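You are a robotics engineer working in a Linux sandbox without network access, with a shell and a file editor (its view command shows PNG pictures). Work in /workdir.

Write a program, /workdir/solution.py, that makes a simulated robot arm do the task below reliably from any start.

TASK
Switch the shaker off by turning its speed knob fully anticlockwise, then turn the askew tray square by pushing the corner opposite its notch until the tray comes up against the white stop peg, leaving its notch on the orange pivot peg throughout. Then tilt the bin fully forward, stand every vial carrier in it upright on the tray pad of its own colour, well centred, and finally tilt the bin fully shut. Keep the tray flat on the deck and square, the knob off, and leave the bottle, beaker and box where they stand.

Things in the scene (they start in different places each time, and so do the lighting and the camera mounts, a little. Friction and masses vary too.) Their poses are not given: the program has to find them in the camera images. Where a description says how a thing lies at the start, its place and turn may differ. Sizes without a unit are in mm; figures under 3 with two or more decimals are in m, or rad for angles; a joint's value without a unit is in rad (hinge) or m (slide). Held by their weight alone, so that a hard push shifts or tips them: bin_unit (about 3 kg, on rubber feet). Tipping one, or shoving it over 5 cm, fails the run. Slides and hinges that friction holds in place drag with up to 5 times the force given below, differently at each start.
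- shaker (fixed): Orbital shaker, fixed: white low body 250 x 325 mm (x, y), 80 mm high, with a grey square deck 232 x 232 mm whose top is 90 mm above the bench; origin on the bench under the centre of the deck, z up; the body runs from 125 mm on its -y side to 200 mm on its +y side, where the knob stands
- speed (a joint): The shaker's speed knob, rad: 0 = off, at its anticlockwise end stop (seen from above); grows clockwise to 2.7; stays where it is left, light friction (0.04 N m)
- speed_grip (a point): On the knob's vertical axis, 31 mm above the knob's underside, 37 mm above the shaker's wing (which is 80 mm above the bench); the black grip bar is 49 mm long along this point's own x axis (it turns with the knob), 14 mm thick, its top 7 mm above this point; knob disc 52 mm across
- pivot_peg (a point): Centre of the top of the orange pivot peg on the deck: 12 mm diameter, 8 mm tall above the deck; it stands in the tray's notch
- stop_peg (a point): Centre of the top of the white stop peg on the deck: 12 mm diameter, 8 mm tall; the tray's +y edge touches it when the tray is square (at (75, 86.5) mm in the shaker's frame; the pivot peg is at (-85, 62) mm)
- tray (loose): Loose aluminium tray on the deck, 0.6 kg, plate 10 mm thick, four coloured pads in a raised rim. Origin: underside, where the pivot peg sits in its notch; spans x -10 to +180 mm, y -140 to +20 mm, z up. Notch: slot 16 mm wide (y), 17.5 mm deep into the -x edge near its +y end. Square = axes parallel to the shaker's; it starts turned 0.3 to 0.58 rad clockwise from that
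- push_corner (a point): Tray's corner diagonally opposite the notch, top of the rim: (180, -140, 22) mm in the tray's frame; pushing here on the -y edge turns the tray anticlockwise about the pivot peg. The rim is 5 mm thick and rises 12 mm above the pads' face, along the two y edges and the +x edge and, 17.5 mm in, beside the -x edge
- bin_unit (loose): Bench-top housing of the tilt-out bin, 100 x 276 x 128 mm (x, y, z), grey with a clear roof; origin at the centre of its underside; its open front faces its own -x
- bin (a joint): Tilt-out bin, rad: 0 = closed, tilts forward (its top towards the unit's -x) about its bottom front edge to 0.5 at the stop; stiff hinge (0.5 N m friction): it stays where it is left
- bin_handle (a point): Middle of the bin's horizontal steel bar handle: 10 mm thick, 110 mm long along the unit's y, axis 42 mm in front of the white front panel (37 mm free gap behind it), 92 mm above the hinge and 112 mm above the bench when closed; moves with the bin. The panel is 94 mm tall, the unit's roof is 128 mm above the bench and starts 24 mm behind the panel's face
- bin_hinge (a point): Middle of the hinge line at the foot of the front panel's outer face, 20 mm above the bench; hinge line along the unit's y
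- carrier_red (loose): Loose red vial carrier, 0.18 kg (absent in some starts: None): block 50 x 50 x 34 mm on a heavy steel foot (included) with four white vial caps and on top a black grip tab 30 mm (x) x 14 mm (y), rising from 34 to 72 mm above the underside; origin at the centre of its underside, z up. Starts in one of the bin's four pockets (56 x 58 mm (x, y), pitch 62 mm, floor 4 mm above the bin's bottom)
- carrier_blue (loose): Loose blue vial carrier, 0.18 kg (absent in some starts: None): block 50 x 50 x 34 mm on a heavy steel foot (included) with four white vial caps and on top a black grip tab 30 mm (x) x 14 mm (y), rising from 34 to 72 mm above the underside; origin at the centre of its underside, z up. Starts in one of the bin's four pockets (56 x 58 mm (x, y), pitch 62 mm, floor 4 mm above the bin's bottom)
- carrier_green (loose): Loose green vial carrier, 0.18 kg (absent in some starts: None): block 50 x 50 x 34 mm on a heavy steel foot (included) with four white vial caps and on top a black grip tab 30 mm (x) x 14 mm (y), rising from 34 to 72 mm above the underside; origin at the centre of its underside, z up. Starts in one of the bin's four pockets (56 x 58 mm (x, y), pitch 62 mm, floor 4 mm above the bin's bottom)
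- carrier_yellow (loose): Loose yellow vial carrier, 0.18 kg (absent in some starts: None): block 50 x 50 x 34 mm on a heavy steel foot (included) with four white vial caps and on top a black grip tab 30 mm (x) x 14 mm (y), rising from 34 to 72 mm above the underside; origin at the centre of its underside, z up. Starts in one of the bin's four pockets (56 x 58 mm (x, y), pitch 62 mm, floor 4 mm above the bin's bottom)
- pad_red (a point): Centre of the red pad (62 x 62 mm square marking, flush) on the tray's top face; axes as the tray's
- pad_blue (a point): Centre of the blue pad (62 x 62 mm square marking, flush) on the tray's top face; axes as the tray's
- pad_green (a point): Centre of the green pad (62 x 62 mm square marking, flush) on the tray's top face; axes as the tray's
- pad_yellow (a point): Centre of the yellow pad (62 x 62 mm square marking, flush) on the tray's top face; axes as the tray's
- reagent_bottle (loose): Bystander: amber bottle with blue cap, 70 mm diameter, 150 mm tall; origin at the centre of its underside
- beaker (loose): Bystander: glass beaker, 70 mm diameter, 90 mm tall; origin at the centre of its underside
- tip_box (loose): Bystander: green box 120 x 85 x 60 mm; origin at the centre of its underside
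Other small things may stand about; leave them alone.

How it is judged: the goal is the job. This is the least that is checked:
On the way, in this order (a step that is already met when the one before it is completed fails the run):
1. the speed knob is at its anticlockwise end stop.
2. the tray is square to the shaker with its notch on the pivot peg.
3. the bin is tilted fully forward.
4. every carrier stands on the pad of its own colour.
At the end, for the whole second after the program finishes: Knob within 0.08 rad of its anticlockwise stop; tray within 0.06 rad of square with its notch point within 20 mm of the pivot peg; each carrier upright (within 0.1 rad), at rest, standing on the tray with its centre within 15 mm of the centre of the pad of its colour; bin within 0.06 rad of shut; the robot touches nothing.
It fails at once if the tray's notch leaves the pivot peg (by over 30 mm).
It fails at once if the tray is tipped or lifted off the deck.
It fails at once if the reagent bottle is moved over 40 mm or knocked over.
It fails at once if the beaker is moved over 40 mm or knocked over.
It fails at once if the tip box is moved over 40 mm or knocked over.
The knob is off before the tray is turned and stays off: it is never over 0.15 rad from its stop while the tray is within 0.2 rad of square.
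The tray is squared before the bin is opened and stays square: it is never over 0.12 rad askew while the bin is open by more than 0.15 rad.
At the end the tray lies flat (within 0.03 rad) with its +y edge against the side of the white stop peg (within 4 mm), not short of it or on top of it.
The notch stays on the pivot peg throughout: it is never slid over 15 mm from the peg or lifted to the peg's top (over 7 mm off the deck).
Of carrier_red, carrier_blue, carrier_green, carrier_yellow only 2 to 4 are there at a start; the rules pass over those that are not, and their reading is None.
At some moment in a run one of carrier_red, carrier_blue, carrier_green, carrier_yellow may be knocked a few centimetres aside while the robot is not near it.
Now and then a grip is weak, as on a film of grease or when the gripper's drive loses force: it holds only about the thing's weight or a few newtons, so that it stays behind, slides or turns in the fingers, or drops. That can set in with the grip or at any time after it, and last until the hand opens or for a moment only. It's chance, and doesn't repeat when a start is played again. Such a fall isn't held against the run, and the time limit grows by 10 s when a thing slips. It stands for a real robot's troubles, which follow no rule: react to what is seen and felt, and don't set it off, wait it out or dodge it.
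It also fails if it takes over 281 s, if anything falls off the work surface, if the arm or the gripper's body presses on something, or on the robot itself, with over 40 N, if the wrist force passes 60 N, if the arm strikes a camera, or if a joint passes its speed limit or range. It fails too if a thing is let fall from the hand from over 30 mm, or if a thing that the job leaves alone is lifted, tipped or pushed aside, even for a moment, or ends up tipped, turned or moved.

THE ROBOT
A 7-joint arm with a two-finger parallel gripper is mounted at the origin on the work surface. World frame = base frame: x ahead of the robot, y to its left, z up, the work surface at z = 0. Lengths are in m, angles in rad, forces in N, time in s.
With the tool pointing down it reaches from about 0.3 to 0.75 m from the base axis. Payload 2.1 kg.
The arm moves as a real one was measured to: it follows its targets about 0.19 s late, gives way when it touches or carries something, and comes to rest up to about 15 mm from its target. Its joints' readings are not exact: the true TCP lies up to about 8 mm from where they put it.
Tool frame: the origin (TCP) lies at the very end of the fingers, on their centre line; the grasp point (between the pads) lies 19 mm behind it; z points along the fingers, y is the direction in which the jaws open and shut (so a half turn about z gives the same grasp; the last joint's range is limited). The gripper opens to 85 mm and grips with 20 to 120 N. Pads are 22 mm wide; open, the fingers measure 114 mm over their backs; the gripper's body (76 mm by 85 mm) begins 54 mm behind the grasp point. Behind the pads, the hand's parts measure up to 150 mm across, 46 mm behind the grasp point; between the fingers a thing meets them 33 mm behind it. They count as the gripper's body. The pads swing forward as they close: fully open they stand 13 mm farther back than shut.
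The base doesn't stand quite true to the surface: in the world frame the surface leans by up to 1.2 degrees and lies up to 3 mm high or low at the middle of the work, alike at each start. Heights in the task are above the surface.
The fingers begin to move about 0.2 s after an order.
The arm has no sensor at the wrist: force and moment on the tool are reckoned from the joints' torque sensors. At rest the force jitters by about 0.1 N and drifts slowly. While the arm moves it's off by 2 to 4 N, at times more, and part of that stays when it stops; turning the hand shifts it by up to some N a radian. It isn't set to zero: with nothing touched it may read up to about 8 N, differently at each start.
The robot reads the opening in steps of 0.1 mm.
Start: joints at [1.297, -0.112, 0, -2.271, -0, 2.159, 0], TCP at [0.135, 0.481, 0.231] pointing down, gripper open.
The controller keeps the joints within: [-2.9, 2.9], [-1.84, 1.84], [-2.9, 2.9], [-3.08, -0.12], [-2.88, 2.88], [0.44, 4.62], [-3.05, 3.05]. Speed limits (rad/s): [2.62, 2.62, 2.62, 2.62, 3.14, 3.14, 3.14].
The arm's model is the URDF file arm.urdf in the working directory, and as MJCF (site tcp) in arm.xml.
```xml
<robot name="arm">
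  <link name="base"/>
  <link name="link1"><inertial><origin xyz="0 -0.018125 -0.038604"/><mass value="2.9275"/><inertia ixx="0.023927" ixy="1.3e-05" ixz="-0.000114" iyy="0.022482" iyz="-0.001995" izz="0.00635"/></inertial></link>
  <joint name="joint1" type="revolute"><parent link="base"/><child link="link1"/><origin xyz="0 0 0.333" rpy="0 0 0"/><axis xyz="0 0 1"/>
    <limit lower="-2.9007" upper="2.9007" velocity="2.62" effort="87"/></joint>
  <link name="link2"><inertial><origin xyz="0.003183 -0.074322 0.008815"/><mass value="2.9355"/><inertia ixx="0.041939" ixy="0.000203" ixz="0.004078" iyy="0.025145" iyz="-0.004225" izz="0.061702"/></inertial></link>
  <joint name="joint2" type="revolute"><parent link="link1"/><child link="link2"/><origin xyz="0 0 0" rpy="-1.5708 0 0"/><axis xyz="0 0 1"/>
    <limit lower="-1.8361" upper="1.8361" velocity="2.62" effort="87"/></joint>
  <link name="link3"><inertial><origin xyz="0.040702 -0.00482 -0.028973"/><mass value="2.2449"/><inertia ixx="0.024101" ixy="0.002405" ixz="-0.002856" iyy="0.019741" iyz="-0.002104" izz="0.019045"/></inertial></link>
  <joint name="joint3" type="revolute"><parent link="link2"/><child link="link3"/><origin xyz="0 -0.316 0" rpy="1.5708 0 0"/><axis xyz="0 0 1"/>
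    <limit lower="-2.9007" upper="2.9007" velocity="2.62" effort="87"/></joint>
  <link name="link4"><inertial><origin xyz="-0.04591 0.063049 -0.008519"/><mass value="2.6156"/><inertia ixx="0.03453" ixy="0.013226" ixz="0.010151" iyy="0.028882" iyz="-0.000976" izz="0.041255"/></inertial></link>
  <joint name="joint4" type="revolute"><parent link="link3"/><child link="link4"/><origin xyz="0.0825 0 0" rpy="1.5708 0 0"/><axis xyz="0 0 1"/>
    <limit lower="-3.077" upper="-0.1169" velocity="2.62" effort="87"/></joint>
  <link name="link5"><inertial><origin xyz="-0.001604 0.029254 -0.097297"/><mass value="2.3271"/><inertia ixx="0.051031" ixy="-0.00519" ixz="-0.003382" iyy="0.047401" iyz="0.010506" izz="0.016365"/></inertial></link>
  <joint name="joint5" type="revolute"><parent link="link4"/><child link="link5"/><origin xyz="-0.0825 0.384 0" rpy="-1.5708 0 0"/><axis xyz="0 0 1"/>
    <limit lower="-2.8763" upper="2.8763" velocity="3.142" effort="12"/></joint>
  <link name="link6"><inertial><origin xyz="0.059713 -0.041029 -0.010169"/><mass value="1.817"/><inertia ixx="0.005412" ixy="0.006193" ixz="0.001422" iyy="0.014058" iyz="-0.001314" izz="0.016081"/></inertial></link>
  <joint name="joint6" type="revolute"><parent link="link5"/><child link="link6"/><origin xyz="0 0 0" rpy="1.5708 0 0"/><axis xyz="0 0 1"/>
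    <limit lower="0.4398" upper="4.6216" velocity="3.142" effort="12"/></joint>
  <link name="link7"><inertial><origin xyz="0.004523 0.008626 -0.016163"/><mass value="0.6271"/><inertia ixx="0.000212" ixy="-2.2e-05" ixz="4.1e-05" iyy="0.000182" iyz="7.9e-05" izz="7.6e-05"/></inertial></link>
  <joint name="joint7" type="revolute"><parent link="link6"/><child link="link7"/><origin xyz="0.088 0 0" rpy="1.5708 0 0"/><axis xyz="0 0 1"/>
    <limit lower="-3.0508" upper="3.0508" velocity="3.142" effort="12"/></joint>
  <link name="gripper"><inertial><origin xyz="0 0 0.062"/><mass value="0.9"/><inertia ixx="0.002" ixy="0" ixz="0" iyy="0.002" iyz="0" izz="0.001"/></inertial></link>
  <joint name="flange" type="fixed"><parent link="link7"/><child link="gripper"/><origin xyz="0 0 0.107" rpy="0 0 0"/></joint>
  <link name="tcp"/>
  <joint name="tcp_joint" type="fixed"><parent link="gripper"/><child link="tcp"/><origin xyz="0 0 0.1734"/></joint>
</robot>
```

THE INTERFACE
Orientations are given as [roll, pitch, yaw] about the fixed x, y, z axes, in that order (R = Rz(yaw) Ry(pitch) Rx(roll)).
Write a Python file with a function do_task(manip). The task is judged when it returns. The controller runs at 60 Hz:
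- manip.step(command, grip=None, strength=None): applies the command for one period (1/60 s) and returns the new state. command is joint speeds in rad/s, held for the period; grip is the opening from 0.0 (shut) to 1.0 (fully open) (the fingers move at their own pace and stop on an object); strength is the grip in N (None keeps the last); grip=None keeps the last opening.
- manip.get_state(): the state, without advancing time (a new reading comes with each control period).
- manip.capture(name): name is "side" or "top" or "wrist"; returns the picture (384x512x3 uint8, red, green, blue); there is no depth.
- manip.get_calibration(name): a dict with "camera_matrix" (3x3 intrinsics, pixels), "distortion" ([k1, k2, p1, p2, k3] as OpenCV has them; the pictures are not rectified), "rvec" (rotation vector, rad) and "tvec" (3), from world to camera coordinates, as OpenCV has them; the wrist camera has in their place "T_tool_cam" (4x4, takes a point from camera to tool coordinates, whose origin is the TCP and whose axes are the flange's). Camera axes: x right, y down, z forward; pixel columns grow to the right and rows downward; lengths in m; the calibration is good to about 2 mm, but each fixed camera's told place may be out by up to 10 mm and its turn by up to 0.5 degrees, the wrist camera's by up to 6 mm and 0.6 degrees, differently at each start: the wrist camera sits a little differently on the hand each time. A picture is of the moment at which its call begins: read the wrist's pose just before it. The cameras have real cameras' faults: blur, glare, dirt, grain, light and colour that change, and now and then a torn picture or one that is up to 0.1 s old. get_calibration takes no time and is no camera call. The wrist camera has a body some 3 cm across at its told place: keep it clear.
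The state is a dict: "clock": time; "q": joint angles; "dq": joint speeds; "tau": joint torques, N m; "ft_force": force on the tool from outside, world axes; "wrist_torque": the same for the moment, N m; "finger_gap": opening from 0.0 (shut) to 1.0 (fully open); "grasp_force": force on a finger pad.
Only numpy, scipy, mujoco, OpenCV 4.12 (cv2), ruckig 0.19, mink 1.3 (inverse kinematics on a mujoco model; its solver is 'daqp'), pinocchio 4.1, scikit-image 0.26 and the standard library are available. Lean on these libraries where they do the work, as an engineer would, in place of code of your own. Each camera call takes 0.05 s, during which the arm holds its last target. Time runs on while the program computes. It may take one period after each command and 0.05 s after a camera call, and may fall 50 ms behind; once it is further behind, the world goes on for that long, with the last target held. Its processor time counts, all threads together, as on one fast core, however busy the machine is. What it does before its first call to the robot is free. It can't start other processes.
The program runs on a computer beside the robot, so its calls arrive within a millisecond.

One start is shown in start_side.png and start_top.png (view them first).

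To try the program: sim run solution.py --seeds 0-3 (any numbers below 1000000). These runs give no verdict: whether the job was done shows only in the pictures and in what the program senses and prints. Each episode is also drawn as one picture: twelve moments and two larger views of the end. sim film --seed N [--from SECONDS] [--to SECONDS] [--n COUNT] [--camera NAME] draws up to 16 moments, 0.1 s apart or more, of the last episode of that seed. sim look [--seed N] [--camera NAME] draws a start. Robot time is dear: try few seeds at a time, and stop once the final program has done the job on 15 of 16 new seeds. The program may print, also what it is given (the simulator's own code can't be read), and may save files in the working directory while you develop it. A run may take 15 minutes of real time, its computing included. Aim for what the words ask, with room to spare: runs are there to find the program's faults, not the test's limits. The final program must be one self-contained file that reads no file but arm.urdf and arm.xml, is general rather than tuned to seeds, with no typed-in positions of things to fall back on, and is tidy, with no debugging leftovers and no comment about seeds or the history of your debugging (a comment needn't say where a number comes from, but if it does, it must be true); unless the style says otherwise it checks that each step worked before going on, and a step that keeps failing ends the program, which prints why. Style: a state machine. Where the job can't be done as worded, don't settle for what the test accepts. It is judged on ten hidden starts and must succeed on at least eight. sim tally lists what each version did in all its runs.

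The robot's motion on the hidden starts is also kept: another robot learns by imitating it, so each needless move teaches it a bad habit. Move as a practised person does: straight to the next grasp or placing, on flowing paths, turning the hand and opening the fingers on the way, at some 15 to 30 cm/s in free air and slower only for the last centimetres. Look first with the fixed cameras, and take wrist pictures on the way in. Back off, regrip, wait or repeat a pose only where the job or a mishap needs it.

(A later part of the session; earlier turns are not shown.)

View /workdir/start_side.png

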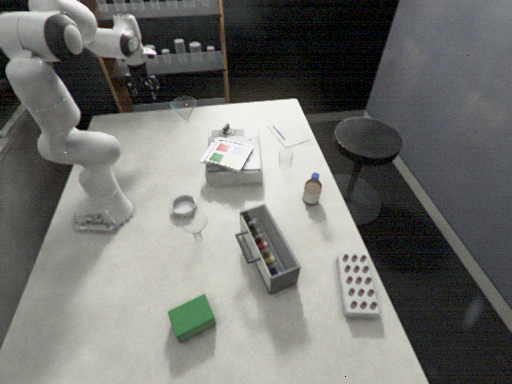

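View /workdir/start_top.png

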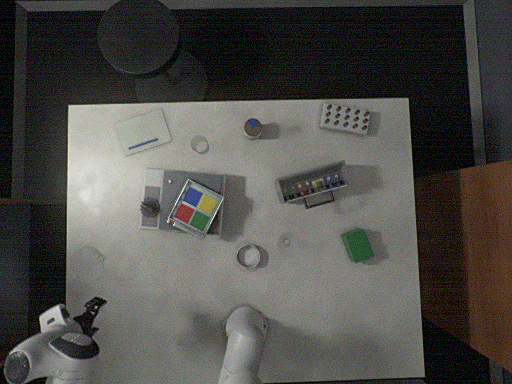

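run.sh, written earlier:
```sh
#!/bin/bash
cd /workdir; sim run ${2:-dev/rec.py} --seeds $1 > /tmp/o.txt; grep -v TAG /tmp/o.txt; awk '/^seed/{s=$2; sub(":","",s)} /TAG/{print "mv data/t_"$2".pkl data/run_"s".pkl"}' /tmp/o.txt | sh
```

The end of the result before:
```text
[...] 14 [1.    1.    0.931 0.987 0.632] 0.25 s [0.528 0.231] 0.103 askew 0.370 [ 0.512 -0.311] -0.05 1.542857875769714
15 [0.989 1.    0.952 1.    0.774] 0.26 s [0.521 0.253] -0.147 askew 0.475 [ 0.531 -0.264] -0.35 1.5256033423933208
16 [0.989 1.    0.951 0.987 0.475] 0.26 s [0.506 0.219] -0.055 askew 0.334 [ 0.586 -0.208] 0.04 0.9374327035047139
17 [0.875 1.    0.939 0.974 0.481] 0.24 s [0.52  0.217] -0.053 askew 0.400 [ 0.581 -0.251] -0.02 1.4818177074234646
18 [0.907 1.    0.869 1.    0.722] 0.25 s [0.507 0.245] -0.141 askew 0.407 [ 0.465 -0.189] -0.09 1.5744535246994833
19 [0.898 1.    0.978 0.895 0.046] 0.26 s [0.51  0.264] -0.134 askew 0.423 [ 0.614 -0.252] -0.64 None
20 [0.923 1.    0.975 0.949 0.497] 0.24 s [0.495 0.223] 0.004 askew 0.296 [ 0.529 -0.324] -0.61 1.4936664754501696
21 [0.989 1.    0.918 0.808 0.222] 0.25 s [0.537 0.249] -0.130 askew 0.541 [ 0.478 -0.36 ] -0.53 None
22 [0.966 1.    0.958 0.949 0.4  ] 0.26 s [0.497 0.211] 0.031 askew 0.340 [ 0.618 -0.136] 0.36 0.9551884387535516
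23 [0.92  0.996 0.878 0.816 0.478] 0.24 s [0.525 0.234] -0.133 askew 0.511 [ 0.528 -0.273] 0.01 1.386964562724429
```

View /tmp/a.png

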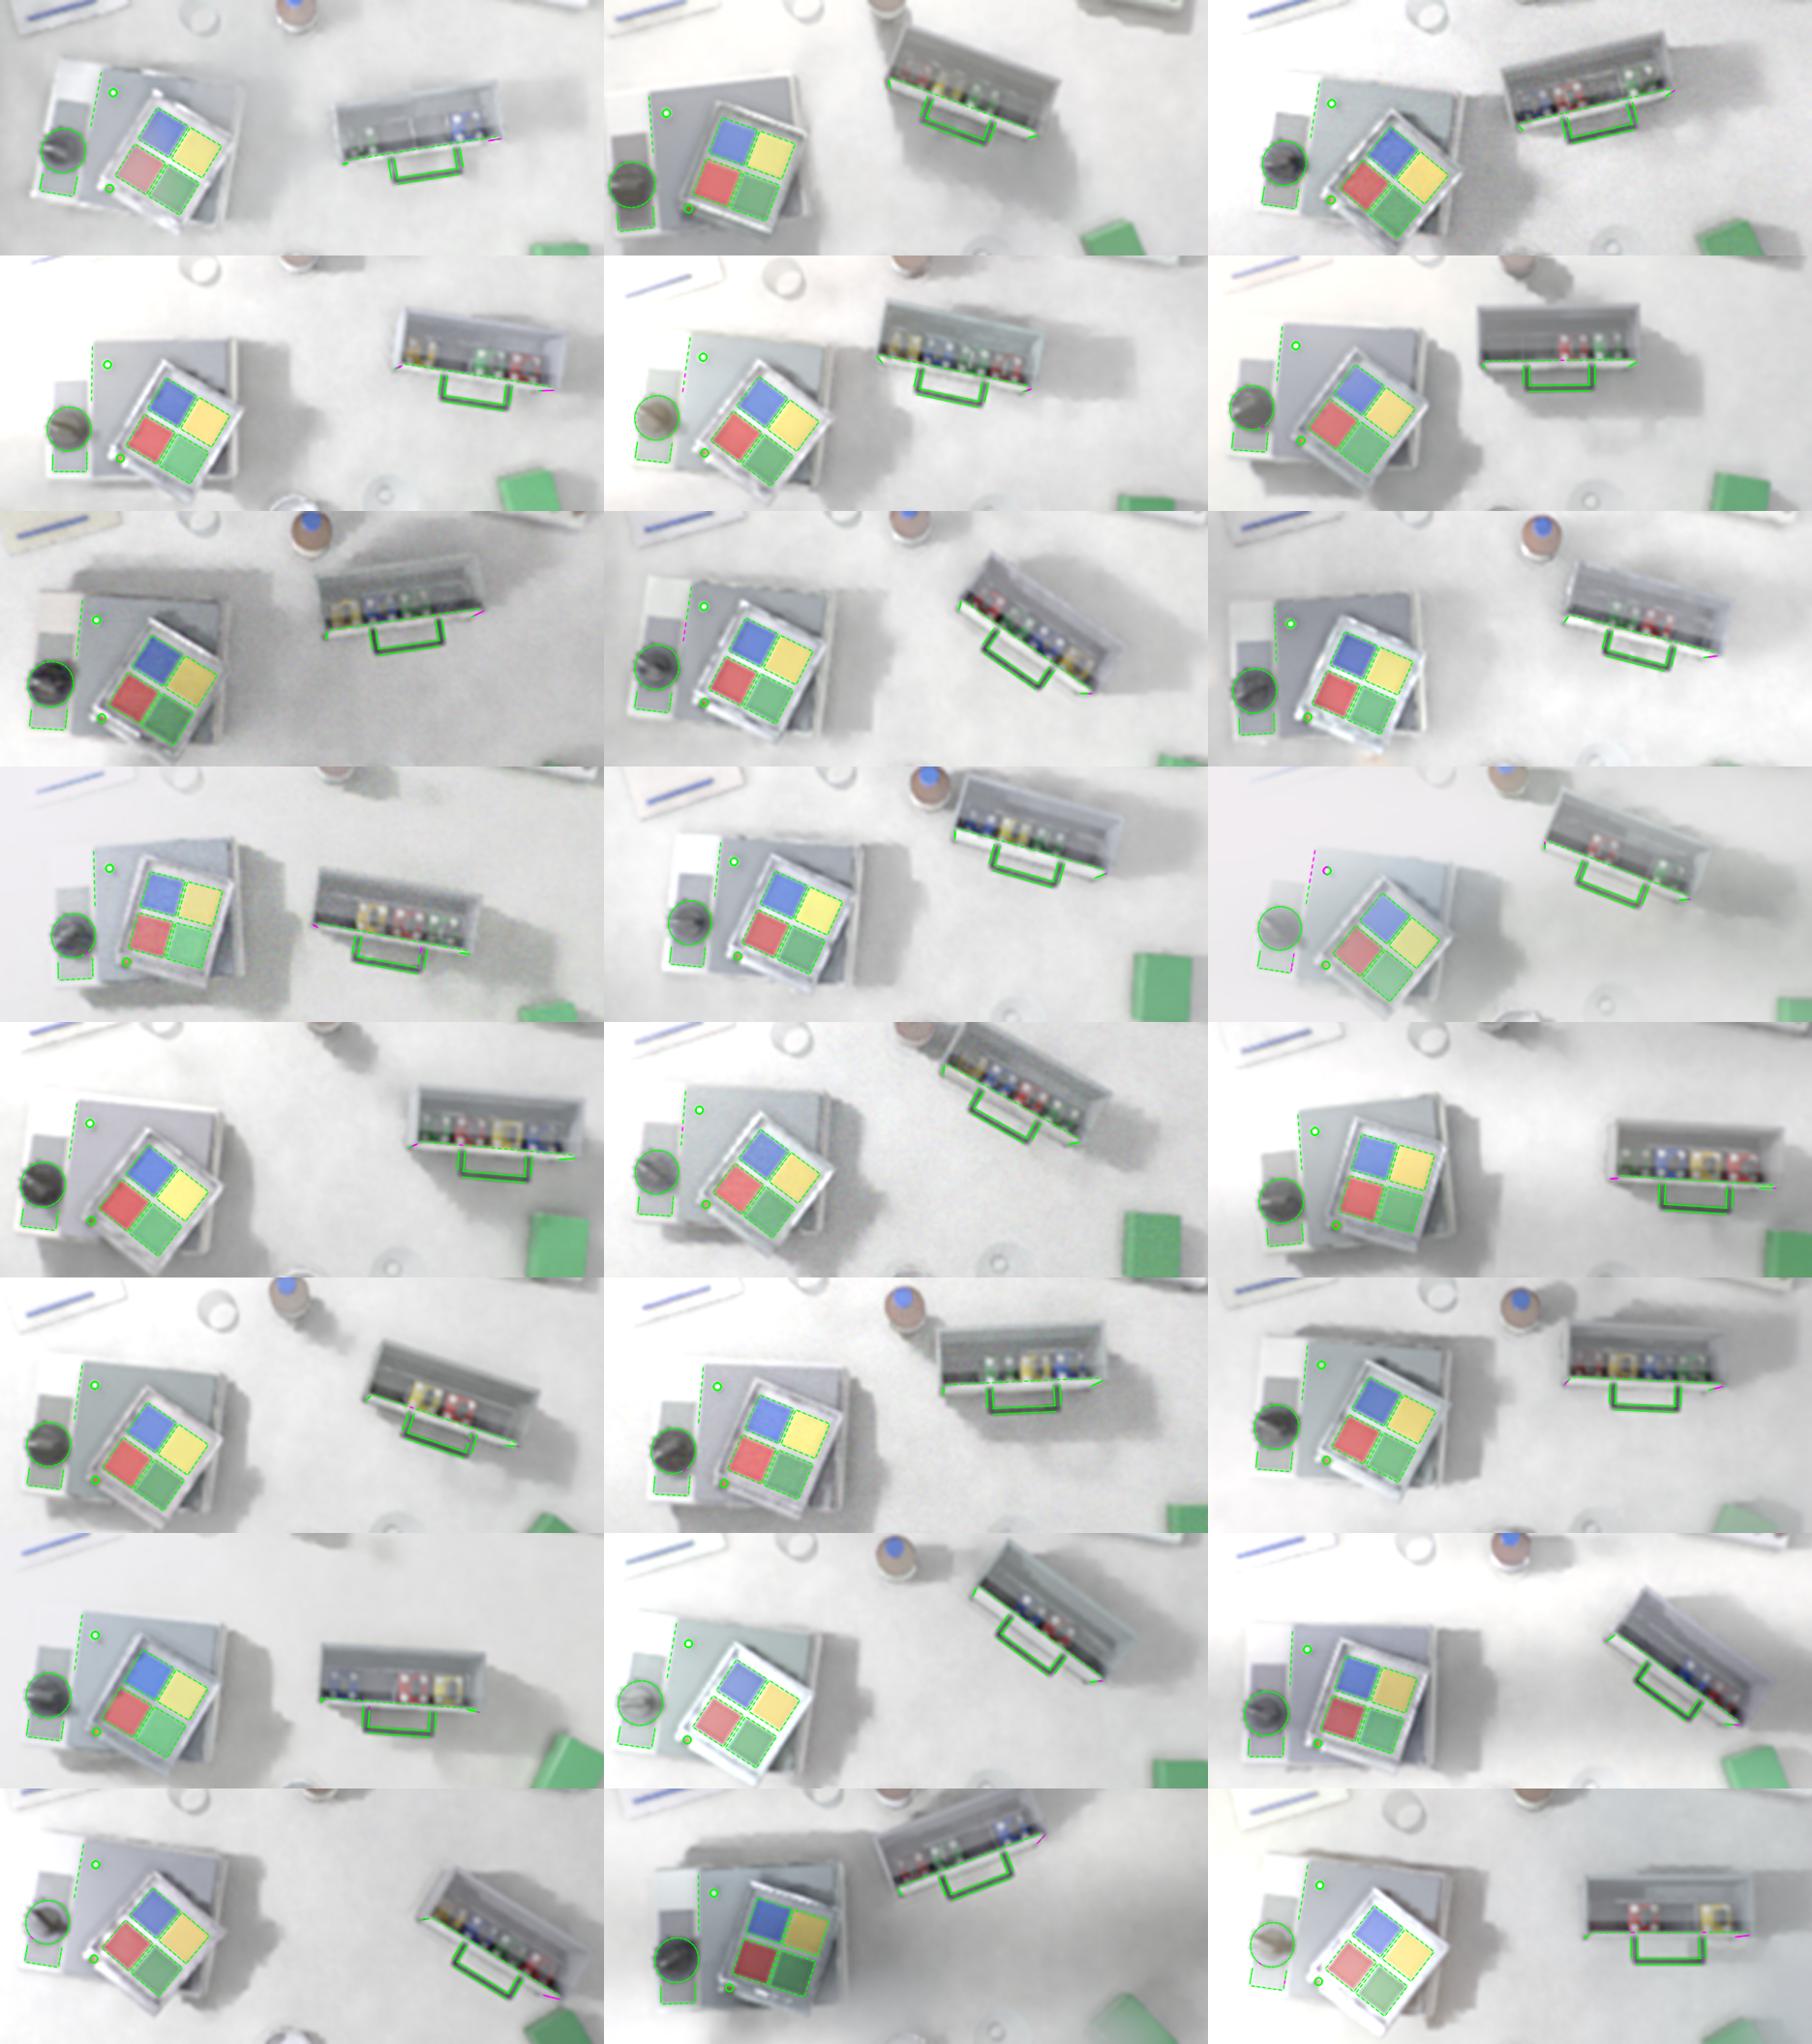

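```bash
cd /workdir; time dev/run.sh 4; cat > dev/lg.py <<'E'
from show import *
d=load(sys.argv[1]); a,b=float(sys.argv[2]),float(sys.argv[3]); st=int(sys.argv[4]); np.set_printoptions(precision=1)
L=[l for l in d['log'] if a<=l['clock']<=b]
for l in L[::st]: print('%.2f'%l['clock'],l['hand'][:3,3]*1e3,'y%.2f v%3.0f'%(yaw_of(l['hand']),1e3*np.linalg.norm(l['vel'][:3])),'lag',l['lag']*1e3,'F',l['force'],'tz%.2f'%l['torque'][2],'push%.1f gap%.1f gf%.0f'%(np.linalg.norm(l['push']),l['finger_gap']*85,l['grasp_force']),l['where'][-28:])
E
python dev/lg.py 4 0 22 9; python dev/show.py 4 2 14
```

View /tmp/a.png

```text
seed 4: ran (43.12 s, 0.33 s of it while the program computed)
  peaks (forces smoothed over 0.04 s; joint_speed as a share of its limit): {'wrist_N': 22.28, 'joint_speed': 0.83}
  printed:
    [7.4] knob 12.939110070257609 False -0.14853523702258686
    [11.6] tray -0.5323118163482697 -0.028187996018881556
    [17.9] bin 8.488056206088991 0.5347904273686583
    [26.3] [[ 1.     -0.0059  0.0044 -0.0025]
     [ 0.0058  1.      0.0075 -0.0065]
     [-0.0044 -0.0075  1.     -0.    ]
     [ 0.      0.      0.      1.    ]]
    [28.0] gap 13.04262295081967
    [34.0] True [-0.0002  0.0002 -0.0051]
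    [39.8] shut -0.2656169343164899
seed 4 drawn, picture: /workdir/pics/film_28_4.png
1 run
0.35 [134.9 480.5 229.6] y1.30 v  1 lag [14.9 -3.1 -0.8] F [-5.2 -1.2 -1.2] tz-0.30 push0.0 gap85.0 gf0 reach_knob/approach/run
0.50 [140.7 479.9 229. ] y1.29 v169 lag [28.2 -6.2 -1.4] F [-7.8  0.2 -0.5] tz-0.28 push0.0 gap85.0 gf0 reach_knob/approach/run
0.65 [195.2 466.4 222.6] y1.30 v554 lag [16.  -3.8  2.4] F [-7.5  1.4 -1.2] tz-0.23 push0.0 gap70.6 gf0 reach_knob/approach/run
0.80 [269.5 442.9 217.6] y1.33 v407 lag [-19.2  10.7   5.6] F [-1.8 -0.8 -1.6] tz-0.22 push0.0 gap50.4 gf0 reach_knob/approach/run
0.95 [307.5 435.9 217.1] y1.36 v152 lag [-20.5  10.5   4.2] F [-1.9 -1.  -1.3] tz-0.21 push0.0 gap50.0 gf0 reach_knob/approach/run
1.10 [328.4 438.  218. ] y1.38 v166 lag [-0.8 -1.8  1. ] F [-4.6 -0.1 -0.8] tz-0.22 push0.0 gap50.0 gf0 reach_knob/approach/run
1.25 [363.7 430.7 217.4] y1.39 v314 lag [ 7.1 -5.4 -1. ] F [-5.2  0.4 -0.9] tz-0.22 push0.0 gap50.0 gf0 reach_knob/approach/run
1.40 [412.3 414.4 214.6] y1.40 v345 lag [-0.   0.9 -0.7] F [-4.2 -0.4 -0.6] tz-0.23 push0.0 gap50.0 gf0 reach_knob/approach/run
1.55 [457.  401.  210.7] y1.41 v276 lag [-4.9  5.7  1. ] F [-4.2 -1.  -1.3] tz-0.26 push0.0 gap50.0 gf0 reach_knob/approach/run
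1.70 [491.2 395.8 208.2] y1.42 v181 lag [-3.3  3.   1.6] F [-3.2 -1.1 -2.1] tz-0.23 push0.0 gap50.0 gf0 reach_knob/approach/run
1.85 [510.9 395.2 208.5] y1.43 v 87 lag [-0.3 -1.9  0.2] F [-3.8 -0.5 -1.5] tz-0.25 push0.0 gap50.0 gf0 reach_knob/approach/wait
2.10 [518.2 390.4 201.1] y1.43 v 58 lag [ 1.1  0.3 -2.1] F [-4.  -0.3 -0.3] tz-0.24 push0.0 gap50.0 gf0 reach_knob/sight/wait
2.25 [518.7 389.6 192.5] y1.43 v 61 lag [ 0.7  1.5 -1.1] F [-4.2  0.6 -0.4] tz-0.20 push0.0 gap50.0 gf0 reach_knob/run
2.40 [520.  390.1 181.2] y1.40 v 95 lag [ 0.1  0.8 -0. ] F [-4.3 -0.3  0.4] tz-0.22 push0.0 gap50.0 gf0 reach_knob/run
2.55 [523.8 388.6 163.9] y1.28 v137 lag [-1.1  1.6  1.1] F [-4.5  0.  -0.4] tz-0.23 push0.0 gap50.0 gf0 reach_knob/run
2.70 [528.4 386.6 147.6] y1.11 v 76 lag [-2.4  3.1  2.5] F [-4.6  0.2 -0.9] tz-0.27 push0.0 gap50.0 gf0 reach_knob/run
2.85 [529.8 387.3 140. ] y0.98 v 42 lag [-1.5  2.2  0.4] F [-3.7  0.1 -0.4] tz-0.21 push0.0 gap50.0 gf0 reach_knob/run
3.00 [530.3 388.3 130.7] y0.94 v 84 lag [-1.2  0.9 -2.4] F [-4.1 -0.  -0.3] tz-0.23 push0.0 gap50.0 gf0 reach_knob/run
3.15 [529.8 388.1 117.7] y0.94 v 78 lag [-0.8  1.1 -0.7] F [-4.7  0.5 -0.3] tz-0.27 push0.0 gap50.0 gf0 reach_knob/run
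3.30 [529.6 388.2 112.4] y0.94 v  7 lag [-0.6  1.   1.4] F [-3.4  0.3 -1.3] tz-0.20 push0.0 gap50.0 gf0 turn_knob/grasp/wait
3.45 [529.4 388.8 112.6] y0.94 v  4 lag [-0.4  0.5  1.1] F [-2.3  0.1 -0.2] tz-0.13 push0.0 gap36.9 gf0 turn_knob/grasp/wait
3.60 [528.  390.  112.8] y0.94 v 92 lag [-0.  0.  1.] F [-6.3  1.   1.8] tz-0.15 push0.0 gap14.5 gf4 turn_knob/grasp/wait
3.75 [527.4 390.3 113. ] y0.94 v  3 lag [ 1.6 -1.1  0.7] F [-3.8  0.4 -0.7] tz-0.09 push0.0 gap12.9 gf46 turn_knob/run
3.90 [527.4 390.3 113. ] y0.95 v  0 lag [ 1.6 -1.1  0.7] F [-4.1  0.9 -1.1] tz-0.17 push0.0 gap12.9 gf46 turn_knob/run
4.05 [527.4 390.3 113. ] y1.02 v  1 lag [ 1.6 -1.1  0.7] F [-5.2  0.2 -0.8] tz-0.26 push0.0 gap12.9 gf46 turn_knob/run
4.20 [527.4 390.4 113. ] y1.19 v  1 lag [ 1.7 -1.2  0.7] F [-6.3 -1.6 -0.2] tz-0.30 push0.0 gap12.9 gf46 turn_knob/run
4.35 [527.3 390.5 113. ] y1.43 v  1 lag [ 1.7 -1.2  0.7] F [-6.8 -2.7  0.5] tz-0.28 push0.0 gap12.9 gf46 turn_knob/run
4.50 [527.2 390.5 113. ] y1.67 v  2 lag [ 1.8 -1.3  0.7] F [-7.7 -3.4  1.5] tz-0.24 push0.0 gap12.9 gf46 turn_knob/run
4.65 [527.1 390.5 112.9] y1.91 v  2 lag [ 1.9 -1.3  0.7] F [-7.7 -3.9  2.2] tz-0.21 push0.0 gap12.9 gf46 turn_knob/run
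4.80 [527.  390.4 113. ] y2.15 v  1 lag [ 2.  -1.3  0.7] F [-7.5 -4.9  2.5] tz-0.22 push0.0 gap12.9 gf46 turn_knob/run
4.95 [526.9 390.4 113. ] y2.39 v  1 lag [ 2.1 -1.2  0.7] F [-7.3 -4.1  2.4] tz-0.14 push0.0 gap12.9 gf46 turn_knob/run
5.10 [526.8 390.3 113. ] y2.59 v  1 lag [ 2.2 -1.1  0.7] F [-6.6 -3.9  1.9] tz-0.09 push0.0 gap12.9 gf46 turn_knob/run
5.25 [526.8 390.3 113. ] y2.70 v  1 lag [ 2.2 -1.1  0.7] F [-5.9 -5.1  2.4] tz-0.12 push0.0 gap12.9 gf46 turn_knob/run
5.40 [526.8 390.2 113. ] y2.76 v  2 lag [ 2.2 -1.1  0.7] F [-5.8 -4.8  2.4] tz-0.08 push0.0 gap12.9 gf46 turn_knob/run
5.55 [526.7 390.3 112.9] y2.80 v  0 lag [ 2.3 -1.   0.7] F [-5.5 -4.8  2.6] tz-0.08 push0.0 gap12.9 gf46 turn_knob/run
5.70 [526.8 390.2 113. ] y2.84 v  1 lag [ 2.3 -1.   0.7] F [-5.7 -4.6  1.7] tz-0.06 push0.0 gap12.9 gf46 turn_knob/run
5.85 [526.7 390.2 113. ] y2.89 v  1 lag [ 2.3 -1.   0.8] F [-5.8 -4.7  1.8] tz-0.06 push0.0 gap12.9 gf46 turn_knob/run
6.00 [526.7 390.2 113. ] y2.93 v  2 lag [ 2.3 -0.9  0.7] F [-6.  -5.   2.1] tz-0.07 push0.0 gap12.9 gf46 turn_knob/run
6.15 [526.7 390.1 112.9] y2.96 v  1 lag [ 2.2 -0.9  0.8] F [-5.1 -4.9  1. ] tz-0.08 push0.0 gap12.9 gf46 turn_knob/run
6.30 [526.8 390.2 113. ] y2.96 v  0 lag [ 2.3 -1.   0.8] F [-5.1 -5.1  0.9] tz-0.09 push0.0 gap12.9 gf46 turn_knob/run
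6.45 [526.7 390.2 112.9] y2.96 v  1 lag [ 2.3 -0.9  0.8] F [-5.1 -5.1  1. ] tz-0.10 push0.0 gap12.9 gf46 turn_knob/release/wait
6.60 [526.6 390.2 112.9] y2.96 v  2 lag [ 1.9 -0.7  0.6] F [-4.3 -4.8  0.9] tz-0.10 push0.0 gap12.9 gf46 turn_knob/release/wait
6.75 [525.6 390.8 112.6] y2.96 v  3 lag [ 1.2 -0.7  0.5] F [ 0.1 -2.2 -1.8] tz-0.12 push0.0 gap33.6 gf0 turn_knob/run
6.90 [526.2 391.  113.5] y2.96 v 31 lag [ 0.7 -0.7  1.2] F [ 0.8 -2.1 -2.2] tz-0.12 push0.0 gap50.0 gf0 turn_knob/run
7.05 [528.4 392.5 125.3] y2.93 v136 lag [-1.  -2.5  2.3] F [-0.8 -1.1 -2.8] tz-0.04 push0.0 gap50.0 gf0 turn_knob/run
7.20 [529.4 391.8 149.3] y2.87 v169 lag [-1.2 -2.4 -0.1] F [-0.1 -1.  -2.2] tz-0.05 push0.0 gap50.0 gf0 turn_knob/run
7.35 [529.8 390.4 169.7] y2.83 v 91 lag [-0.9 -1.4 -2.5] F [-0.5 -0.4 -1. ] tz-0.01 push0.0 gap50.0 gf0 turn_knob/run
7.55 [529.3 388.9 173.6] y2.81 v 20 lag [-0.1 -0.8 -0.2] F [-1.8 -0.4 -2.1] tz-0.02 push0.0 gap50.0 gf0 push_tray/run
7.70 [529.2 379.8 171.7] y2.75 v121 lag [-0.8 -1.5  1.8] F [-1.5  0.5 -2.3] tz-0.02 push0.0 gap36.9 gf0 push_tray/run
7.85 [528.3 353.6 172. ] y2.59 v228 lag [-2.5 -0.4  1.3] F [-0.4  0.8 -1.6] tz-0.01 push0.0 gap14.4 gf0 push_tray/run
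8.00 [523.6 313.9 173.2] y2.35 v289 lag [-1.8  1.  -0.5] F [-1.4  0.7 -1.2] tz-0.00 push0.0 gap0.0 gf0 push_tray/run
8.15 [517.4 272.  173. ] y2.09 v270 lag [ 0.2  1.6 -1.1] F [-1.9 -0.4 -1.2] tz-0.04 push0.0 gap0.0 gf0 push_tray/run
8.30 [512.3 232.3 171.5] y1.83 v269 lag [ 1.3 -0.5 -0.3] F [-3.2  0.  -0.6] tz-0.11 push0.0 gap0.0 gf0 push_tray/run
8.45 [508.5 191.3 170. ] y1.57 v282 lag [ 1.1 -1.5  0.6] F [-3.6 -0.  -1.5] tz-0.15 push0.0 gap0.0 gf0 push_tray/run
8.60 [504.9 149.  169.4] y1.30 v283 lag [ 0.5 -1.   0.7] F [-3.7 -0.3 -1.5] tz-0.19 push0.0 gap0.0 gf0 push_tray/run
8.75 [500.9 110.1 169.3] y1.06 v222 lag [ 0.7 -0.   0.2] F [-4.4 -0.9 -1.5] tz-0.24 push0.0 gap0.0 gf0 push_tray/run
8.90 [497.9  86.2 166.4] y0.91 v111 lag [ 1.2 -0.7 -0.8] F [-3.9 -0.5  0.4] tz-0.21 push0.0 gap0.0 gf0 push_tray/run
9.05 [496.3  78.5 151.2] y0.85 v155 lag [ 1.8 -2.5 -1.5] F [-4.3 -0.5  0.2] tz-0.24 push0.0 gap0.0 gf0 push_tray/run
9.20 [496.1  76.8 126.4] y0.85 v162 lag [ 2.  -2.   1.1] F [-4.6  1.   0. ] tz-0.26 push0.0 gap0.0 gf0 push_tray/run
9.35 [497.1  74.  107.5] y0.84 v 80 lag [0.9 0.9 2.3] F [-4.7  0.2 -1.4] tz-0.26 push0.0 gap0.0 gf0 push_tray/run
9.50 [498.1  73.5 104.1] y0.84 v 11 lag [-0.1  1.7  0.3] F [-4.6  0.6 -0.2] tz-0.27 push0.1 gap0.0 gf0 push_tray/swing
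9.65 [499.5  73.7 104.9] y0.85 v 33 lag [-0.1  1.7 -0.9] F [-4.3  0.1 -0.1] tz-0.22 push0.1 gap0.0 gf0 push_tray/swing
9.80 [510.1  75.3 105.5] y0.90 v 73 lag [ 0.3  2.3 -1.6] F [-5.3 -0.6 -0.5] tz-0.20 push0.3 gap0.0 gf2 push_tray/swing
9.95 [523.1  78.2 105.4] y0.96 v 86 lag [ 0.1  2.8 -1.6] F [-6.  -0.3 -0.3] tz-0.26 push0.6 gap0.0 gf1 push_tray/swing
10.10 [535.7  82.  105.5] y1.02 v 89 lag [ 0.3  3.1 -1.7] F [-5.7 -0.7 -1.2] tz-0.26 push1.0 gap0.0 gf1 push_tray/swing
10.25 [548.4  86.7 105.5] y1.09 v 93 lag [ 0.1  3.4 -1.8] F [-5.5 -1.5 -1. ] tz-0.26 push1.6 gap-0.0 gf1 push_tray/swing
10.40 [561.   92.9 105.6] y1.15 v 95 lag [-0.4  2.9 -1.9] F [-5.7 -2.4 -0.9] tz-0.28 push2.0 gap-0.0 gf1 push_tray/swing
10.55 [573.1 100.2 105.7] y1.21 v 93 lag [-0.9  1.9 -2.1] F [-5.1 -1.8 -0.7] tz-0.25 push2.3 gap-0.0 gf1 push_tray/swing
10.70 [585.  107.5 105.8] y1.27 v 89 lag [-1.4  1.4 -2.2] F [-4.4 -2.8 -1.2] tz-0.24 push2.3 gap-0.0 gf1 push_tray/swing
10.85 [595.9 114.7 105.9] y1.33 v 86 lag [-1.6  1.7 -2.3] F [-4.3 -3.1 -0.8] tz-0.25 push2.1 gap-0.0 gf1 push_tray/swing
11.00 [606.4 122.5 106. ] y1.39 v 86 lag [-1.7  2.1 -2.5] F [-3.7 -2.9 -0.8] tz-0.22 push2.1 gap-0.0 gf1 push_tray/swing
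11.15 [614.8 128.1 106.3] y1.45 v 26 lag [-1.1  4.1 -2.6] F [-5.4 -6.6  0.6] tz-0.21 push2.1 gap-0.0 gf4 push_tray/swing
11.30 [617.  127.9 106.3] y1.48 v  2 lag [ 0.7  8.7 -2.7] F [-6.  -6.1  0. ] tz-0.24 push3.9 gap-0.0 gf3 push_tray/swing
11.45 [617.  127.9 106.3] y1.48 v  1 lag [ 0.9  8.8 -2.7] F [-6.  -6.4 -0.3] tz-0.24 push6.5 gap-0.0 gf4 push_tray/swing
11.60 [616.9 128.1 106.2] y1.48 v  1 lag [ 0.9  8.6 -2.7] F [-5.3 -8.5 -0.5] tz-0.24 push9.0 gap-0.0 gf5 push_tray/swing
11.75 [617.  127.7 106.3] y1.48 v  4 lag [ 0.9  8.8 -2.7] F [-4.8 -7.7 -0.6] tz-0.22 push0.0 gap-0.0 gf2 push_tray/wait
11.90 [617.4 125.7 106.6] y1.48 v 37 lag [ 0.   5.8 -2.2] F [-4.4 -0.4 -0.8] tz-0.20 push0.0 gap0.0 gf0 push_tray/run
12.05 [617.8 120.3 107.6] y1.48 v 26 lag [-1.4  1.2 -0.5] F [-3.6 -0.5 -1.7] tz-0.17 push0.0 gap0.0 gf0 push_tray/run
12.20 [618.2 122.5 116.4] y1.48 v116 lag [-2.  -2.   2.4] F [-3.1  0.1 -3.4] tz-0.15 push0.0 gap0.0 gf0 push_tray/run
12.35 [617.8 122.2 142.3] y1.48 v212 lag [-1.3 -2.2  1.4] F [-3.7 -0.5 -1.8] tz-0.19 push0.0 gap0.0 gf0 push_tray/run
12.50 [617.6 120.8 172.7] y1.48 v176 lag [-1.1 -0.7 -2.7] F [-3.5 -0.6 -1.4] tz-0.19 push0.0 gap0.0 gf0 open_bin/approach/run
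12.65 [616.6 116.9 190.4] y1.48 v 83 lag [-1.1 -0.8 -3.3] F [-3.7  0.8 -0.1] tz-0.18 push0.0 gap10.8 gf0 open_bin/approach/run
12.80 [611.8  98.8 191.7] y1.46 v192 lag [-1.6 -0.5  0.1] F [-3.3  0.4 -0.5] tz-0.20 push0.0 gap29.8 gf0 open_bin/approach/run
12.95 [601.3  64.8 190.4] y1.44 v276 lag [-0.3  1.5  3.6] F [-3.7  0.5 -1.1] tz-0.20 push0.0 gap30.0 gf0 open_bin/approach/run
13.10 [589.   24.5 194.8] y1.41 v276 lag [0.5 2.4 1.6] F [-3.9 -0.  -1.1] tz-0.19 push0.0 gap30.0 gf0 open_bin/approach/run
13.25 [576.9 -13.  199.5] y1.39 v260 lag [ 0.9 -0.1 -1.3] F [-3.3  0.1 -0.6] tz-0.16 push0.0 gap30.0 gf0 open_bin/approach/run
13.40 [565.6 -50.  201. ] y1.36 v244 lag [ 1.1 -1.9 -1.2] F [-4.  -0.2 -1.1] tz-0.19 push0.0 gap30.0 gf0 open_bin/approach/run
13.55 [557.4 -78.5 200.8] y1.34 v140 lag [ 1.3 -1.1  0.4] F [-4.1 -1.1 -1.5] tz-0.20 push0.0 gap30.0 gf0 open_bin/approach/wait
13.70 [554.2 -90.8 199.6] y1.34 v 40 lag [ 0.8 -1.2  0.7] F [-3.9  0.2 -0.6] tz-0.17 push0.0 gap30.0 gf0 open_bin/approach/wait
14.00 [553.2 -92.1 186. ] y1.33 v 45 lag [ 1.3 -2.1 -0.3] F [-3.1 -0.1 -0.6] tz-0.16 push0.0 gap30.0 gf0 open_bin/run
14.15 [552.9 -96.6 174.9] y1.34 v129 lag [ 0.7 -0.4 -1.7] F [-3.6  0.   0.6] tz-0.21 push0.0 gap30.0 gf0 open_bin/run
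14.30 [ 549.8 -106.3  151.3] y1.34 v195 lag [ 1.1  2.2 -0.4] F [-3.9 -0.2 -0.5] tz-0.21 push0.0 gap30.0 gf0 open_bin/run
14.45 [ 546.9 -114.2  129.1] y1.35 v106 lag [1.5 2.7 2.8] F [-3.5 -0.5 -1.5] tz-0.17 push0.0 gap30.0 gf0 open_bin/run
14.60 [ 547.  -115.8  117.7] y1.36 v 66 lag [0.4 0.9 0.5] F [-3.6 -1.  -0.1] tz-0.20 push0.0 gap30.0 gf0 open_bin/run
14.75 [ 547.3 -115.6  107.6] y1.36 v 73 lag [-0.2  0.3 -1.8] F [-3.6 -0.7 -0.6] tz-0.20 push0.0 gap30.0 gf0 open_bin/run
14.90 [ 547.  -115.4   97.3] y1.36 v 46 lag [ 0.1  0.2 -0.9] F [-3.8 -0.4 -1.1] tz-0.20 push0.0 gap30.0 gf0 open_bin/run
15.05 [ 546.8 -115.3   95.2] y1.36 v  2 lag [0.4 0.2 0.2] F [-3.2 -1.9 -1.2] tz-0.20 push0.0 gap30.0 gf0 open_bin/grasp/wait
15.20 [ 546.8 -115.4   95.2] y1.36 v  1 lag [0.4 0.2 0.1] F [-3.1 -2.3 -1.1] tz-0.21 push0.0 gap16.8 gf0 open_bin/grasp/wait
15.35 [ 545.9 -115.2   95.3] y1.36 v  2 lag [ 1.2 -0.1  0.1] F [-4.  -1.6 -1.5] tz-0.19 push0.0 gap8.5 gf39 open_bin/swing
15.50 [ 546.1 -115.2   95.4] y1.36 v  3 lag [ 0.9  0.  -0.1] F [-4.3 -1.5 -2.1] tz-0.20 push0.0 gap8.5 gf39 open_bin/swing
15.65 [ 546.7 -115.    95.1] y1.36 v 11 lag [-2.6  0.6 -1.7] F [-2.5 -0.2 -0.1] tz-0.21 push0.3 gap8.5 gf39 open_bin/swing
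15.80 [ 548.1 -114.7   94.9] y1.36 v  8 lag [-8.2  1.1 -4.4] F [ 0.2 -0.1  2.9] tz-0.24 push2.0 gap8.4 gf41 open_bin/swing
15.95 [ 549.1 -114.4   94.6] y1.36 v 12 lag [-13.3   1.7  -7.2] F [ 4.4 -0.8  2. ] tz-0.22 push5.6 gap8.4 gf41 open_bin/swing
16.10 [ 546.4 -113.1   92.7] y1.36 v 51 lag [-15.3   1.5  -9. ] F [ 4.8 -0.8  4.5] tz-0.20 push10.8 gap8.4 gf41 open_bin/swing
16.25 [ 538.4 -110.5   87.5] y1.36 v 72 lag [-11.3  -0.2  -7.5] F [ 4.5 -1.1  5.2] tz-0.27 push15.6 gap8.4 gf41 open_bin/swing
16.40 [ 530.3 -107.9   80.7] y1.36 v 66 lag [-6.6 -2.  -4.6] F [ 6.7 -1.   6.9] tz-0.15 push18.8 gap8.4 gf41 open_bin/swing
16.55 [ 524.4 -105.7   74.4] y1.36 v 55 lag [-3.7 -3.5 -2.1] F [ 6.9 -1.6  7.7] tz-0.17 push20.5 gap8.4 gf41 open_bin/swing
16.70 [ 520.  -103.8   68.6] y1.37 v 37 lag [-2.2 -5.4 -0.3] F [ 5.8 -5.3  8.8] tz-0.65 push21.1 gap8.4 gf41 open_bin/swing
16.85 [ 517.5 -102.7   64.4] y1.36 v 16 lag [-2.2 -5.6 -0.1] F [ 3.8 -1.  11.3] tz-0.17 push21.3 gap8.4 gf42 open_bin/swing
17.00 [ 517.6 -102.6   64.3] y1.36 v 13 lag [-3.  -5.7 -1.5] F [ 1.8 -0.9 10.9] tz-0.26 push21.7 gap8.4 gf42 open_bin/swing
17.15 [ 517.9 -102.6   64.6] y1.36 v  1 lag [-3.4 -5.6 -1.9] F [ 1.1 -0.1 12.3] tz-0.19 push22.5 gap8.4 gf42 open_bin/swing
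17.30 [ 517.9 -102.6   64.5] y1.36 v  1 lag [-3.4 -5.6 -1.8] F [ 1.3 -0.1 12.2] tz-0.20 push23.3 gap8.4 gf42 open_bin/swing
17.45 [ 517.6 -102.5   64.3] y1.36 v  5 lag [-3.1 -5.7 -1.5] F [ 2.6 -0.1 11.7] tz-0.14 push24.1 gap8.4 gf41 open_bin/swing
17.60 [ 517.2 -102.5   63.9] y1.36 v  4 lag [-2.8 -5.7 -1.2] F [ 4.   0.2 11.2] tz-0.06 push24.7 gap8.4 gf41 open_bin/swing
17.75 [ 516.8 -102.4   63.5] y1.36 v  5 lag [-2.4 -5.8 -0.8] F [ 4.5  0.4 11.4] tz-0.00 push25.1 gap8.4 gf41 open_bin/swing
17.90 [ 516.5 -102.3   63.1] y1.36 v  3 lag [-2.1 -6.  -0.4] F [ 4.5  0.5 11.8] tz0.01 push0.0 gap8.4 gf41 open_bin/release/wait
18.05 [ 519.4 -102.8   66.3] y1.36 v  9 lag [-4.9 -5.1 -3.6] F [-2.1 -0.1  5. ] tz-0.24 push0.0 gap8.4 gf41 open_bin/release/wait
18.20 [ 517.1 -102.4   63.3] y1.36 v 27 lag [-1.6 -1.7 -0.7] F [-3.6 -1.6 -0.9] tz-0.40 push0.0 gap26.6 gf0 open_bin/run
18.35 [ 517.  -101.6   63.7] y1.36 v 22 lag [-0.9 -0.6  0.6] F [-3.1 -1.9 -2.7] tz-0.39 push0.0 gap30.0 gf0 open_bin/run
18.50 [ 512.7 -100.6   72.4] y1.36 v121 lag [-2.7 -0.5  1.4] F [-3.4 -0.9 -3.3] tz-0.35 push0.0 gap30.0 gf0 open_bin/run
18.65 [499.7 -99.1  92.1] y1.36 v178 lag [-1.6  0.3  0.9] F [-4.3 -0.7 -3. ] tz-0.36 push0.0 gap30.0 gf0 open_bin/run
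18.80 [486.4 -96.9 112.9] y1.36 v138 lag [ 0.   0.5 -0.9] F [-4.5 -0.  -1.9] tz-0.28 push0.0 gap30.0 gf0 pick/approach/run
18.95 [480.6 -94.8 124. ] y1.36 v 31 lag [ 0.9  0.3 -2.3] F [-4.8 -0.9 -1.2] tz-0.35 push0.0 gap30.0 gf0 pick/approach/run
19.10 [483.4 -92.5 125.1] y1.27 v 59 lag [2.3 2.5 0.9] F [-5.  -1.3 -3.1] tz-0.41 push0.0 gap30.0 gf0 pick/approach/run
19.25 [498.  -70.5 131. ] y1.17 v412 lag [ 0.6 -6.   2.7] F [-6.5 -4.1 -2.8] tz-0.58 push0.0 gap30.0 gf0 pick/approach/run
19.40 [537.6   8.7 145.7] y1.18 v466 lag [-15.4 -74.3 -10.7] F [-3.4  1.3 -1.7] tz-0.22 push0.0 gap30.0 gf0 pick/approach/run
19.55 [547.1  50.4 152.3] y1.08 v194 lag [-31.2 -50.4 -17.5] F [-3.1  1.3 -2.1] tz-0.14 push0.0 gap30.0 gf0 pick/approach/run
19.70 [558.5  71.1 162.8] y1.02 v270 lag [ 150.7 -307.   104.7] F [-5.7  1.8 -3. ] tz-0.08 push0.0 gap30.0 gf0 pick/approach/run
19.85 [595.7  45.9 189.1] y0.81 v370 lag [  41.  -330.9   45.3] F [-6.7  1.1 -2.6] tz-0.23 push0.0 gap30.0 gf0 pick/approach/run
20.00 [640.6  17.8 224. ] y0.62 v480 lag [ -64.9 -314.4  -25.6] F [-5.1  2.3 -4.7] tz-0.18 push0.0 gap30.0 gf0 pick/approach/wait
20.20 [685.3 -60.7 281.9] y0.33 v638 lag [-153.8 -203.4 -134.4] F [-3.8  4.  -2.6] tz-0.06 push0.0 gap30.0 gf0 pick/run
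20.35 [ 695.9 -137.7  306.5] y0.17 v484 lag [-166.9  -78.5 -183. ] F [-3.4  2.2 -3. ] tz-0.17 push0.0 gap30.0 gf0 pick/run
20.50 [ 700.9 -175.1  316.9] y0.10 v 45 lag [-155.5    7.  -210.3] F [-2.9 -0.2 -1.1] tz-0.31 push0.0 gap30.0 gf0 pick/run
20.65 [ 695.4 -157.1  292.6] y0.08 v294 lag [-146.1   19.4 -194.4] F [-3.3  1.3 -1.9] tz-0.21 push0.0 gap30.0 gf0 pick/run
20.80 [ 684.4 -143.6  260.6] y0.06 v180 lag [-135.3   23.3 -159. ] F [-3.4  3.2 -3.1] tz-0.09 push0.0 gap30.0 gf0 pick/run
20.95 [ 670.7 -150.   244.6] y0.04 v140 lag [-118.3   48.8 -136. ] F [-4.   2.4 -2.7] tz-0.18 push0.0 gap30.0 gf0 pick/run
21.15 [ 654.5 -143.6  227.2] y0.03 v120 lag [ -97.7   67.6 -112.9] F [-4.9  1.8 -2.2] tz-0.29 push0.0 gap30.0 gf0 pick/approach/run
21.30 [ 643.7 -129.8  217.7] y0.02 v132 lag [-90.3  60.3 -98.8] F [-3.3  2.6 -2.5] tz-0.15 push0.0 gap30.0 gf0 pick/approach/run
21.45 [ 622.7 -133.6  211.1] y0.01 v202 lag [-75.9  58.7 -80.2] F [-3.   4.1 -2.4] tz-0.06 push0.0 gap30.0 gf0 pick/approach/run
21.60 [ 595. -151.  207.] y-0.01 v204 lag [-54.4  68.7 -60.9] F [-3.7  2.8 -2.2] tz-0.15 push0.0 gap30.0 gf0 pick/approach/wait
21.75 [ 575.3 -154.7  201.5] y-0.01 v116 lag [-36.1  68.5 -42.6] F [-3.9  1.6 -1.2] tz-0.21 push0.0 gap30.0 gf0 pick/approach/wait
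21.95 [ 563.1 -138.3  183.5] y0.02 v163 lag [-16.4  54.  -21.8] F [-4.4  1.4 -1.8] tz-0.22 push0.0 gap30.0 gf0 pick/run
28

real	1m14.959s
user	0m0.056s
sys	0m0.010s
```

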